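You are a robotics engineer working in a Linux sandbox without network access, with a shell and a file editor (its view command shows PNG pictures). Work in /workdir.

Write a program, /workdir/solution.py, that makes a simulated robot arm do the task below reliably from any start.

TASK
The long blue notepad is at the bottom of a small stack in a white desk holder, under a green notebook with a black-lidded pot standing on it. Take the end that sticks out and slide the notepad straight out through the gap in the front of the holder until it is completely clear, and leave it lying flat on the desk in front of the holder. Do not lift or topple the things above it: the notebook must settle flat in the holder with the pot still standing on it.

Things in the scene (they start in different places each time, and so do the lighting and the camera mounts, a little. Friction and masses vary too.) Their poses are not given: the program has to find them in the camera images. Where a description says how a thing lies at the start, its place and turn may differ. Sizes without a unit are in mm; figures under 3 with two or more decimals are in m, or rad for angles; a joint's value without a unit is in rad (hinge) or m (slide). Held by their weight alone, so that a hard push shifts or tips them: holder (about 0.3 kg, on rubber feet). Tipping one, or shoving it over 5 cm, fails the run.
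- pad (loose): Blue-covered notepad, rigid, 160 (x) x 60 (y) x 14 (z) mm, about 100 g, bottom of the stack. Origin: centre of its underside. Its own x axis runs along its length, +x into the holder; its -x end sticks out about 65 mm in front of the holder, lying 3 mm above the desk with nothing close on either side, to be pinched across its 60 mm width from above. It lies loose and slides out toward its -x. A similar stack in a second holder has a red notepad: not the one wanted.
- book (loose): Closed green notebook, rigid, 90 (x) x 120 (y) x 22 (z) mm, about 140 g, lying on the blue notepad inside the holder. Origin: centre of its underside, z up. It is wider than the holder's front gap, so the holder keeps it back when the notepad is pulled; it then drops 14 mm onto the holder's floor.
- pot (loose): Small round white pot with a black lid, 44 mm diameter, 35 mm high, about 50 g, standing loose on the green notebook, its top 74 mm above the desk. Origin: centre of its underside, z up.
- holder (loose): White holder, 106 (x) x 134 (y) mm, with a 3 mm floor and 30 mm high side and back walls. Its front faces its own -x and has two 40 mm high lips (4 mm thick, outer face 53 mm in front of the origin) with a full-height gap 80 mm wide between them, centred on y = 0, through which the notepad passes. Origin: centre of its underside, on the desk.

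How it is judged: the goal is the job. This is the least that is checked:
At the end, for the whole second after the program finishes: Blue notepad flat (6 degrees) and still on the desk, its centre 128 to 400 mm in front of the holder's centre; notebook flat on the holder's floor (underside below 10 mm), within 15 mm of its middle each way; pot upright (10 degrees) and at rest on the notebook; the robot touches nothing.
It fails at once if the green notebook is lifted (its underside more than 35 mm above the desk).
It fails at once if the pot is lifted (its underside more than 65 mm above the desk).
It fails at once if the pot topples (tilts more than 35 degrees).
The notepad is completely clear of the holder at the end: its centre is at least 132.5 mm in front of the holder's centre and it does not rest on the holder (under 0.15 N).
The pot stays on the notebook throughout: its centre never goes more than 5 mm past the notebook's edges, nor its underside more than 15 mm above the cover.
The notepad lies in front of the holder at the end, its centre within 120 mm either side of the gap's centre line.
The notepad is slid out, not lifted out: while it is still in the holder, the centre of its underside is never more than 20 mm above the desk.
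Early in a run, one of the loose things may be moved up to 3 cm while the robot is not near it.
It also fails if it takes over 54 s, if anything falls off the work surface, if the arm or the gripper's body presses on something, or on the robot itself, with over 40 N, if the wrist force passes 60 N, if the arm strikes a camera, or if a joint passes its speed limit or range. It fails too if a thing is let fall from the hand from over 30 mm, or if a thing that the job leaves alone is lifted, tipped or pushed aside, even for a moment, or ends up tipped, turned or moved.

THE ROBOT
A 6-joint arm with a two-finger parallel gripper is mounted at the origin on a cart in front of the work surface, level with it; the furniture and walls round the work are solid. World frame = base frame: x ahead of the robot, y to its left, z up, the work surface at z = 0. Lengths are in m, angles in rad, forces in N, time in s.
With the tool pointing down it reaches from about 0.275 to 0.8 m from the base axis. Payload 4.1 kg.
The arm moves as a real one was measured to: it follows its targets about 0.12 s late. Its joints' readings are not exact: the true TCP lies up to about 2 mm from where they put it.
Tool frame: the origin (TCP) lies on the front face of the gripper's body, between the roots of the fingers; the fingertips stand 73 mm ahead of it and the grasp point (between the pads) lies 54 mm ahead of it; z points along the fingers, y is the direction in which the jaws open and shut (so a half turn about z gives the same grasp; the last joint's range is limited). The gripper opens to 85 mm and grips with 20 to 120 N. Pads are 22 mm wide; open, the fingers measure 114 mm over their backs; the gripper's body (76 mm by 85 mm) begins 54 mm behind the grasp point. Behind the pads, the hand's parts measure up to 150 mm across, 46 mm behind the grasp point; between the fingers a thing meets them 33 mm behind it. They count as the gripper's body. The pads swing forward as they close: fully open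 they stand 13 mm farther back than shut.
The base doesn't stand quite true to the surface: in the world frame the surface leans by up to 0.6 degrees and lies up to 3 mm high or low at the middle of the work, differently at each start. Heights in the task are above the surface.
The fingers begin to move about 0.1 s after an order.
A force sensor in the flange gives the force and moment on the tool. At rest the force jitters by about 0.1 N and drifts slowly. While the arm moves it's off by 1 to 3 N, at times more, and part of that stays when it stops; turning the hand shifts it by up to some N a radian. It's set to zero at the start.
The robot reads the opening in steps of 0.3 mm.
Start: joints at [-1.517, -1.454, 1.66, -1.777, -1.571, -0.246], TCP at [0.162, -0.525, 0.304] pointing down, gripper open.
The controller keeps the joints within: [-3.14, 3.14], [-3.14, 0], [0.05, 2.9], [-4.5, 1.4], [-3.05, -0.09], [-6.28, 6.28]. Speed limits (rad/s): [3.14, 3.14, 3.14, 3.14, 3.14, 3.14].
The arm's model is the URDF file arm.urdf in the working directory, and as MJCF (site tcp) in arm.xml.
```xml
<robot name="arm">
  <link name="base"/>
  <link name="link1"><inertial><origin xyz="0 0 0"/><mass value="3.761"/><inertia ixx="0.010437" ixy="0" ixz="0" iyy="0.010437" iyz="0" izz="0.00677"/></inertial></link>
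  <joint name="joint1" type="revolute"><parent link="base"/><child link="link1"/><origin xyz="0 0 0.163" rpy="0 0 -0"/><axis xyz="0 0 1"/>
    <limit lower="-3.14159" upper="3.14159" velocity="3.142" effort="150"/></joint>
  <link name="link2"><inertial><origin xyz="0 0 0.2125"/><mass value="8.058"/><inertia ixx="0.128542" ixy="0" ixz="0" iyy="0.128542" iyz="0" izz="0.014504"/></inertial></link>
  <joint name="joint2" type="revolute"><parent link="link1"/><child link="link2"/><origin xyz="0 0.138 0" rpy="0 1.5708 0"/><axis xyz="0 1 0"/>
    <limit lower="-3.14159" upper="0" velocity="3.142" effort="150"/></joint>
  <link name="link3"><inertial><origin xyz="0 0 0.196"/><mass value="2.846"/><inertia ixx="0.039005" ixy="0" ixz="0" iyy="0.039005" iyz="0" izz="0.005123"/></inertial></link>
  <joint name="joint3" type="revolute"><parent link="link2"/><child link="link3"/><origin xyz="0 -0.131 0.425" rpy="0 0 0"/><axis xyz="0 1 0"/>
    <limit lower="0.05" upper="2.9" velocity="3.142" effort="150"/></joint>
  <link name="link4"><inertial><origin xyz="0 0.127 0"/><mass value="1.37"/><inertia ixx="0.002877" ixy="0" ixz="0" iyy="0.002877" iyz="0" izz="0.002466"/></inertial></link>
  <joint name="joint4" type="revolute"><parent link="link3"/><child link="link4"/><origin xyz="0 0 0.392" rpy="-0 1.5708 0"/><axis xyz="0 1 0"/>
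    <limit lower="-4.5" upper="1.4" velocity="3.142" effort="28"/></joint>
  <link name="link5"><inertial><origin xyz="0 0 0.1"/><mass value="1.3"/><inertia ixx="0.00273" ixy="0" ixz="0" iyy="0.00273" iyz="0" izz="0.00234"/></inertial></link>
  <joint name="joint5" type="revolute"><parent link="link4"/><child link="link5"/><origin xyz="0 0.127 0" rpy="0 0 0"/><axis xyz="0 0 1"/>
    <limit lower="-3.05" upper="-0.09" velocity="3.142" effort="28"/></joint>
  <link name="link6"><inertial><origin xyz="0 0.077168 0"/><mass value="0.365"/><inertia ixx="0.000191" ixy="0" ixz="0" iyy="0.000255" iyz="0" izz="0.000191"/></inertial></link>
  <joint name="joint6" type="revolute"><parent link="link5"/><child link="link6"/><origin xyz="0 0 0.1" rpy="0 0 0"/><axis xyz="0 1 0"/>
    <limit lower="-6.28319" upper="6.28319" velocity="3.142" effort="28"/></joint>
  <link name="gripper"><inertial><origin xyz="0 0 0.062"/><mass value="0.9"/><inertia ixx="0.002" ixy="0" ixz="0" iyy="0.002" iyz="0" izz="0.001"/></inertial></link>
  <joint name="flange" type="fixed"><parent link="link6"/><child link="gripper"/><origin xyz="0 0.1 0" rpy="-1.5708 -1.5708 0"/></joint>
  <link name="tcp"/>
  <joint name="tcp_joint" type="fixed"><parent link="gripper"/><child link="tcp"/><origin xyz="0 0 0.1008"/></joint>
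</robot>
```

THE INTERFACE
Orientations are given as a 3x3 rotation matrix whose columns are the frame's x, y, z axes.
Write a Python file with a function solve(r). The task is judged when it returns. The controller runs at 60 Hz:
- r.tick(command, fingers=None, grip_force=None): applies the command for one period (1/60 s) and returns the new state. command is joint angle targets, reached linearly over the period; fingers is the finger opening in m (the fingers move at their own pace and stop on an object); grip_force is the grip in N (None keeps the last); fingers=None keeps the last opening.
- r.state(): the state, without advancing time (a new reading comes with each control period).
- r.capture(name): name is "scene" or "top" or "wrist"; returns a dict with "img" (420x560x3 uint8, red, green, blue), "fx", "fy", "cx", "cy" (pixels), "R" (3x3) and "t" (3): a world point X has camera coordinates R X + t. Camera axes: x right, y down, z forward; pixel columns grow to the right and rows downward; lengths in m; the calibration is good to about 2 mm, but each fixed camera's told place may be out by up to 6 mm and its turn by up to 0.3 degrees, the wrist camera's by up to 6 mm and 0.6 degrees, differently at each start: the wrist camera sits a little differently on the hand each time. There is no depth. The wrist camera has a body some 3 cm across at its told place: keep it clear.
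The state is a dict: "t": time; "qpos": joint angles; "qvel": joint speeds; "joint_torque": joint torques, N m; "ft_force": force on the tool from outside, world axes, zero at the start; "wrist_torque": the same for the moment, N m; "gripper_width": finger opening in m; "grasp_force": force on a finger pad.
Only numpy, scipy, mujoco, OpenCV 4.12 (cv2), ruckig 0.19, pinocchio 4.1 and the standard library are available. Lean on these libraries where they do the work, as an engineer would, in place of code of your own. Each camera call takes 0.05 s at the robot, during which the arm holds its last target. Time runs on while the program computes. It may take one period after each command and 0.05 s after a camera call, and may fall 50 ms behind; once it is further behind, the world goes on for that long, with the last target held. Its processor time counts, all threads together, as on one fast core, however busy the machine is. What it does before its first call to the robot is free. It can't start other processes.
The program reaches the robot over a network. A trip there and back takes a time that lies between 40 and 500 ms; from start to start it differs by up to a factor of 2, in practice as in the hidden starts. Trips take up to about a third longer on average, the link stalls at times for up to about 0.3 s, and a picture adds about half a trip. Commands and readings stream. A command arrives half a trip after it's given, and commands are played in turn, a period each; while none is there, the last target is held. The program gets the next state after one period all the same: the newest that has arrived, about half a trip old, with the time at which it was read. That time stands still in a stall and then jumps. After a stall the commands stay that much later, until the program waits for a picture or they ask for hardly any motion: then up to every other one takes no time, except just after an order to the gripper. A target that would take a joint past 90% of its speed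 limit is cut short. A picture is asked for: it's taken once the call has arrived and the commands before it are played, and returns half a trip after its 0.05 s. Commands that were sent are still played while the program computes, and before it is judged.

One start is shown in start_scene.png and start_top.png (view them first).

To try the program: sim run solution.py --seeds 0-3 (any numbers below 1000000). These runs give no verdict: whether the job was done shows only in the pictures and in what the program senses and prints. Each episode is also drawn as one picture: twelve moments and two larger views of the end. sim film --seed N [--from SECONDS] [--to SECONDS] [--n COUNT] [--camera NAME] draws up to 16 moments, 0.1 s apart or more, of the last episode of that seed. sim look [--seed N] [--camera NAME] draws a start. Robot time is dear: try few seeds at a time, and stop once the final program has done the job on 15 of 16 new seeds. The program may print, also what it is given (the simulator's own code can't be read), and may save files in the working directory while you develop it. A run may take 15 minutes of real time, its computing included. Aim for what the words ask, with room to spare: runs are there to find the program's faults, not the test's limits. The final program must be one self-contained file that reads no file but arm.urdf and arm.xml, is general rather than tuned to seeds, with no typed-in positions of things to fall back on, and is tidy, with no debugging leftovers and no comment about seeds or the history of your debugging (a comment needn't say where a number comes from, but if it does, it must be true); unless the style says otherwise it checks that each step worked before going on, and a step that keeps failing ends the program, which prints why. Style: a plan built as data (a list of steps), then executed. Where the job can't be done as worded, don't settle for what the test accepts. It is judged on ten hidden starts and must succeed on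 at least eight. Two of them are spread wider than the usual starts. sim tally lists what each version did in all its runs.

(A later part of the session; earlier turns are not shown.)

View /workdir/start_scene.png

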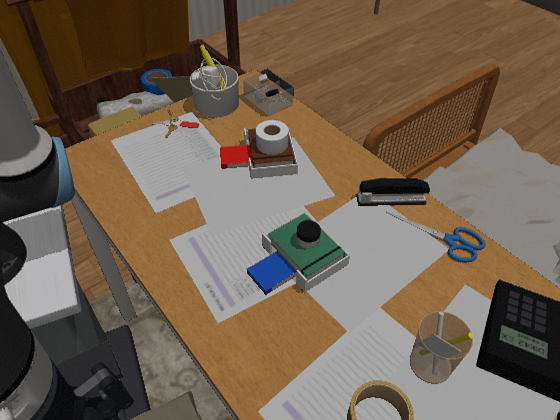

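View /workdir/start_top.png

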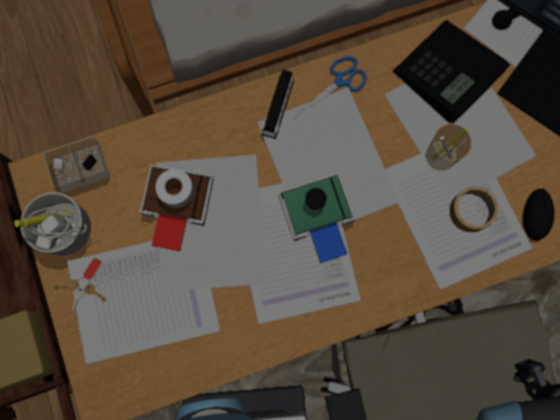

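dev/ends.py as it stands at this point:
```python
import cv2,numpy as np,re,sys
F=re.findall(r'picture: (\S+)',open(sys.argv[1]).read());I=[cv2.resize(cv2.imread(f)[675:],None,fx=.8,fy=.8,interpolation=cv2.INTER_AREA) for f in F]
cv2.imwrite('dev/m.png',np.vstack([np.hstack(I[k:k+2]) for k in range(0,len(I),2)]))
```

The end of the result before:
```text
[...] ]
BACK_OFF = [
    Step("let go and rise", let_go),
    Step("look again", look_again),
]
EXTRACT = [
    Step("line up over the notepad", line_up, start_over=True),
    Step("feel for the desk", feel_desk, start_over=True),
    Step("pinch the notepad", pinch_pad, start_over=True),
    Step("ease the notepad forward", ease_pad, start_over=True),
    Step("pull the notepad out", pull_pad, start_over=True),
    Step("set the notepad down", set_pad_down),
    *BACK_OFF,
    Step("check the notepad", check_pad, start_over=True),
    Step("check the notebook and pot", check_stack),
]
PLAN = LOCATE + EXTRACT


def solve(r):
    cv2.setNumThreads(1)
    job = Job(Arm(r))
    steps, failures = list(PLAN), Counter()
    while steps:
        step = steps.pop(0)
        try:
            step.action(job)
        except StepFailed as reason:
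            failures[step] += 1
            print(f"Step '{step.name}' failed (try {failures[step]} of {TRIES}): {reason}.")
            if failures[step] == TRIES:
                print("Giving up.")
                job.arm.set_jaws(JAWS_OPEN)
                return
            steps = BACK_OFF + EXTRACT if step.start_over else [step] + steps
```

```bash
cd /workdir; sim run solution.py --seeds 3000-3007 | tee dev/f3.txt | grep -v -e drawn -e printed; python dev/ends.py dev/f3.txt
```

View /workdir/dev/m.png

```text
seed 3000: ran (31.49 s, 0.35 s of it while the program computed)
  peaks (forces smoothed over 0.04 s; joint_speed as a share of its limit): {'wrist_N': 10.76, 'joint_speed': 0.63}
    The notepad lies about 22 mm clear of the holder.
    The notebook is down; the pot stands on it, 32 mm in from the nearest edge.
seed 3001: ran (31.67 s, 0.33 s of it while the program computed)
  peaks (forces smoothed over 0.04 s; joint_speed as a share of its limit): {'wrist_N': 12.43, 'joint_speed': 0.63}
    The notepad lies about 10 mm clear of the holder.
    The desk is short here: the notepad's end overhangs it by about 12 mm.
    The notebook is down; the pot stands on it, 29 mm in from the nearest edge.
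seed 3002: ran (32.14 s, 0.33 s of it while the program computed)
  peaks (forces smoothed over 0.04 s; joint_speed as a share of its limit): {'wrist_N': 13.93, 'joint_speed': 0.63}
    The notepad lies about 20 mm clear of the holder.
    The notebook is down; the pot stands on it, 28 mm in from the nearest edge.
seed 3003: ran (33.07 s, 0.32 s of it while the program computed)
  peaks (forces smoothed over 0.04 s; joint_speed as a share of its limit): {'wrist_N': 14.5, 'joint_speed': 0.63}
    The notepad lies about 22 mm clear of the holder.
    The notebook is down; the pot stands on it, 38 mm in from the nearest edge.
seed 3004: ran (32.36 s, 0.38 s of it while the program computed)
  peaks (forces smoothed over 0.04 s; joint_speed as a share of its limit): {'wrist_N': 11.55, 'joint_speed': 0.63}
    The notepad lies about 22 mm clear of the holder.
    The notebook is down; the pot stands on it, 28 mm in from the nearest edge.
seed 3005: ran (35.98 s, 0.25 s of it while the program computed)
  peaks (forces smoothed over 0.04 s; joint_speed as a share of its limit): {'wrist_N': 15.01, 'joint_speed': 0.63}
    The notepad lies about 23 mm clear of the holder.
    The notebook is down; the pot stands on it, 38 mm in from the nearest edge.
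seed 3006: ran (31.24 s, 0.31 s of it while the program computed)
  peaks (forces smoothed over 0.04 s; joint_speed as a share of its limit): {'wrist_N': 12.99, 'joint_speed': 0.63}
    The notepad lies about 22 mm clear of the holder.
    The notebook is down; the pot stands on it, 35 mm in from the nearest edge.
seed 3007: ran (32.83 s, 0.39 s of it while the program computed)
  peaks (forces smoothed over 0.04 s; joint_speed as a share of its limit): {'wrist_N': 10.6, 'joint_speed': 0.63}
    The notepad lies about 22 mm clear of the holder.
    The notebook is down; the pot stands on it, 27 mm in from the nearest edge.
8 run
```

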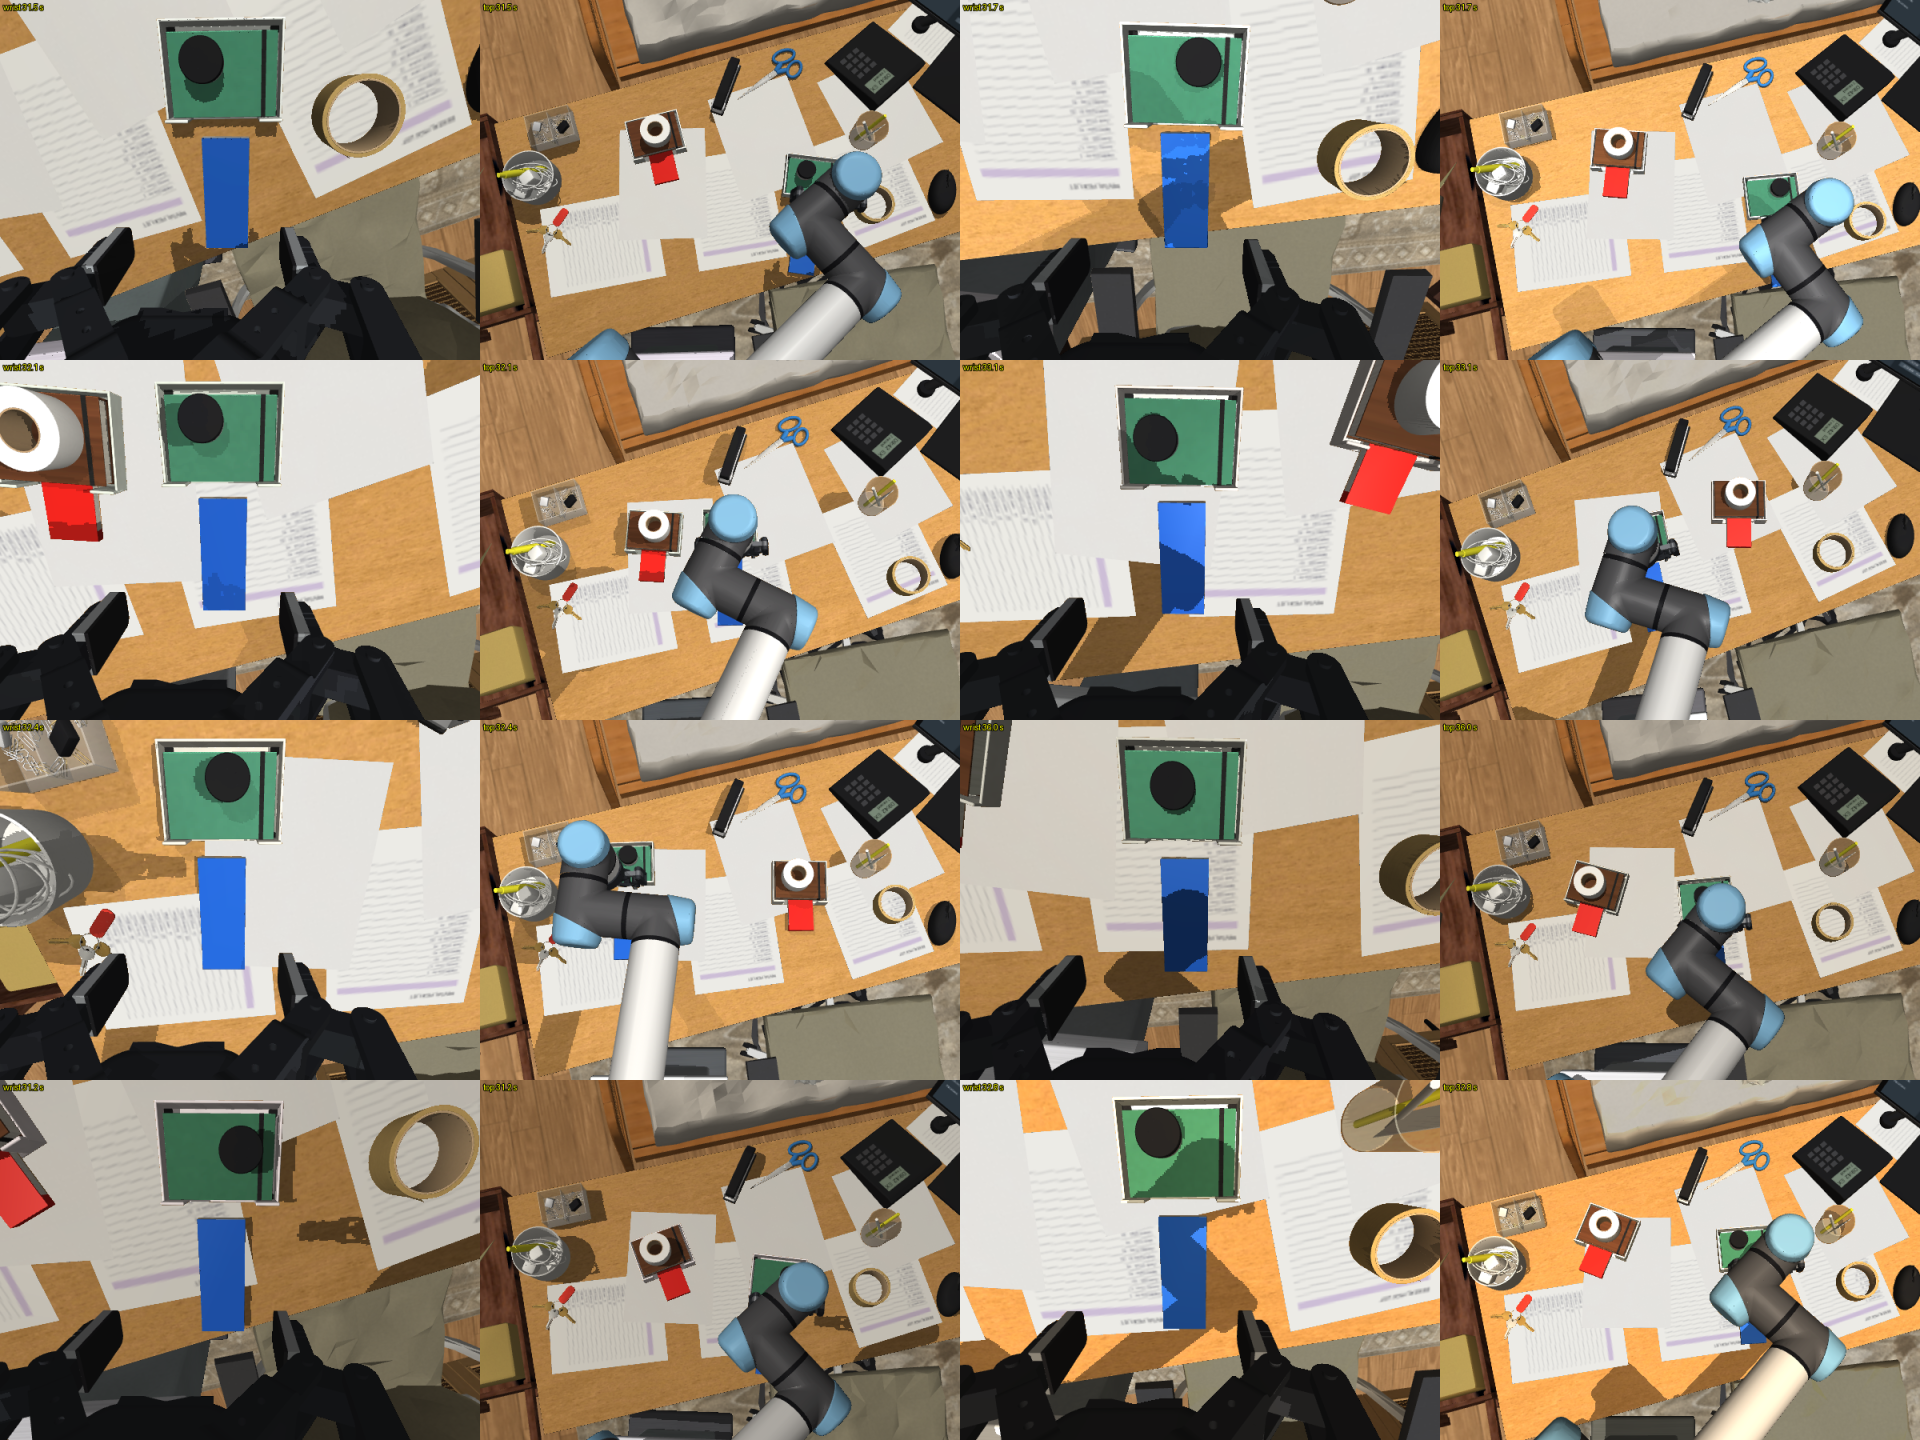

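```bash
cd /workdir; sim run solution.py --seeds 3008-3015 | tee dev/f4.txt | grep -v -e drawn -e printed; python dev/ends.py dev/f4.txt; sim tally
```

View /workdir/dev/m.png

```text
seed 3008: ran (36.38 s, 0.38 s of it while the program computed)
  peaks (forces smoothed over 0.04 s; joint_speed as a share of its limit): {'wrist_N': 14.11, 'joint_speed': 0.63}
    The notepad lies about 23 mm clear of the holder.
    The notebook is down; the pot stands on it, 26 mm in from the nearest edge.
seed 3009: ran (31.91 s, 0.39 s of it while the program computed)
  peaks (forces smoothed over 0.04 s; joint_speed as a share of its limit): {'wrist_N': 14.87, 'joint_speed': 0.63}
    The notepad lies about 22 mm clear of the holder.
    The notebook is down; the pot stands on it, 30 mm in from the nearest edge.
seed 3010: ran (32.69 s, 0.35 s of it while the program computed)
  peaks (forces smoothed over 0.04 s; joint_speed as a share of its limit): {'wrist_N': 10.93, 'joint_speed': 0.63}
    The notepad lies about 19 mm clear of the holder.
    The notebook is down; the pot stands on it, 40 mm in from the nearest edge.
seed 3011: ran (35.18 s, 0.38 s of it while the program computed)
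  peaks (forces smoothed over 0.04 s; joint_speed as a share of its limit): {'wrist_N': 14.78, 'joint_speed': 0.63}
    The notepad lies about 22 mm clear of the holder.
    The notebook is down; the pot stands on it, 43 mm in from the nearest edge.
seed 3012: ran (29.57 s, 0.31 s of it while the program computed)
  peaks (forces smoothed over 0.04 s; joint_speed as a share of its limit): {'wrist_N': 9.86, 'joint_speed': 0.63}
    The notepad lies about 20 mm clear of the holder.
    The notebook is down; the pot stands on it, 38 mm in from the nearest edge.
seed 3013: ran (29.88 s, 0.28 s of it while the program computed)
  peaks (forces smoothed over 0.04 s; joint_speed as a share of its limit): {'wrist_N': 9.33, 'joint_speed': 0.63}
    The notepad lies about 21 mm clear of the holder.
    The notebook is down; the pot stands on it, 24 mm in from the nearest edge.
seed 3014: ran (29.07 s, 0.33 s of it while the program computed)
  peaks (forces smoothed over 0.04 s; joint_speed as a share of its limit): {'wrist_N': 11.2, 'joint_speed': 0.63}
    The notepad lies about 13 mm clear of the holder.
    The desk is short here: the notepad's end overhangs it by about 19 mm.
    The notebook is down; the pot stands on it, 42 mm in from the nearest edge.
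seed 3015: ran (32.78 s, 0.36 s of it while the program computed)
  peaks (forces smoothed over 0.04 s; joint_speed as a share of its limit): {'wrist_N': 12.09, 'joint_speed': 0.63}
    The notepad lies about 20 mm clear of the holder.
    The notebook is down; the pot stands on it, 27 mm in from the nearest edge.
8 run
version 1, dev/probe.py: 1 runs, on seeds 0; peak wrist force 0 N, highest fall 0 mm, largest shift of a thing to be left alone 0 mm
version 2, dev/collect.py: 3 runs, on seeds 0-2; peak wrist force 22 N, highest fall 0 mm, largest shift of a thing to be left alone 0 mm
version 3, dev/dbg.py: 3 runs, on seeds 0-2; peak wrist force 14 N, highest fall 2 mm, largest shift of a thing to be left alone 0 mm
version 4, dev/dbg.py: 4 runs, on seeds 1-4; peak wrist force 12 N, highest fall 2 mm, largest shift of a thing to be left alone 0 mm
version 5, dev/dbg.py: 6 runs, on seeds 3-8; peak wrist force 16 N, highest fall 2 mm, largest shift of a thing to be left alone 0 mm
version 6, dev/flt.py: 2 runs, on seeds 5-6; peak wrist force 16 N, highest fall 2 mm, largest shift of a thing to be left alone 0 mm
version 7, solution.py: 8 runs, on seeds 1000-1007; peak wrist force 17 N, highest fall 2 mm, largest shift of a thing to be left alone 0 mm
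version 8, solution.py: 9 runs, on seeds 1000,2000-2007; peak wrist force 12 N, highest fall 2 mm, largest shift of a thing to be left alone 0 mm
version 9, dev/dbg.py: 1 runs, on seeds 2000; peak wrist force 4 N, highest fall 0 mm, largest shift of a thing to be left alone 0 mm
version 10, solution.py: 1 runs, on seeds 2000; peak wrist force 11 N, highest fall 2 mm, largest shift of a thing to be left alone 0 mm
version 11, dev/flt.py: 2 runs, on seeds 5-6; peak wrist force 16 N, highest fall 2 mm, largest shift of a thing to be left alone 0 mm
version 12, solution.py as it stands: 16 runs, on seeds 3000-3015; peak wrist force 15 N, highest fall 3 mm, largest shift of a thing to be left alone 0 mm
```

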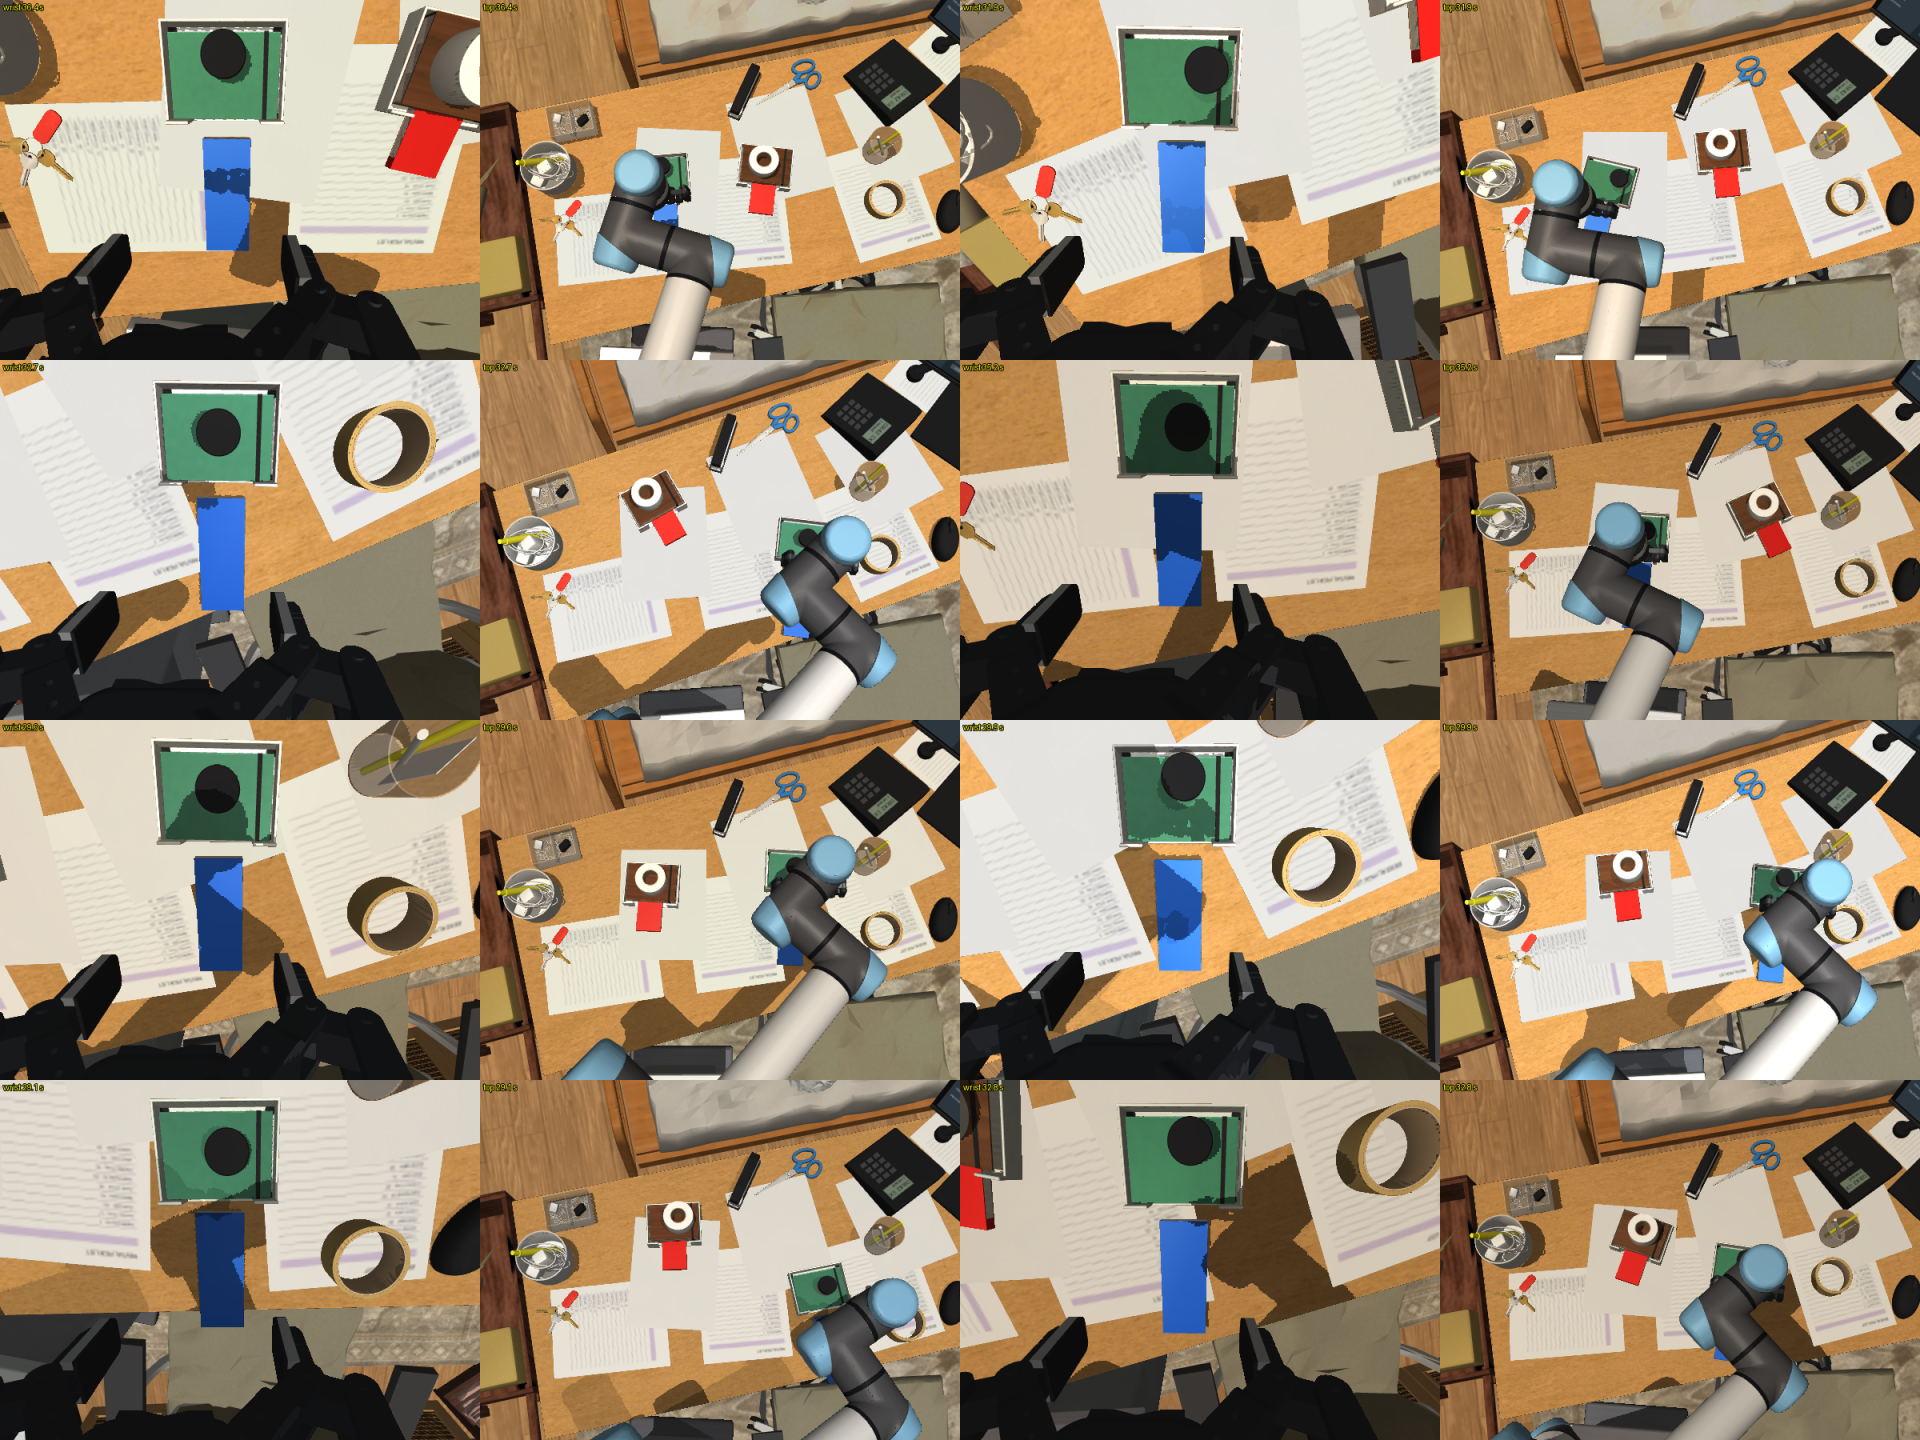

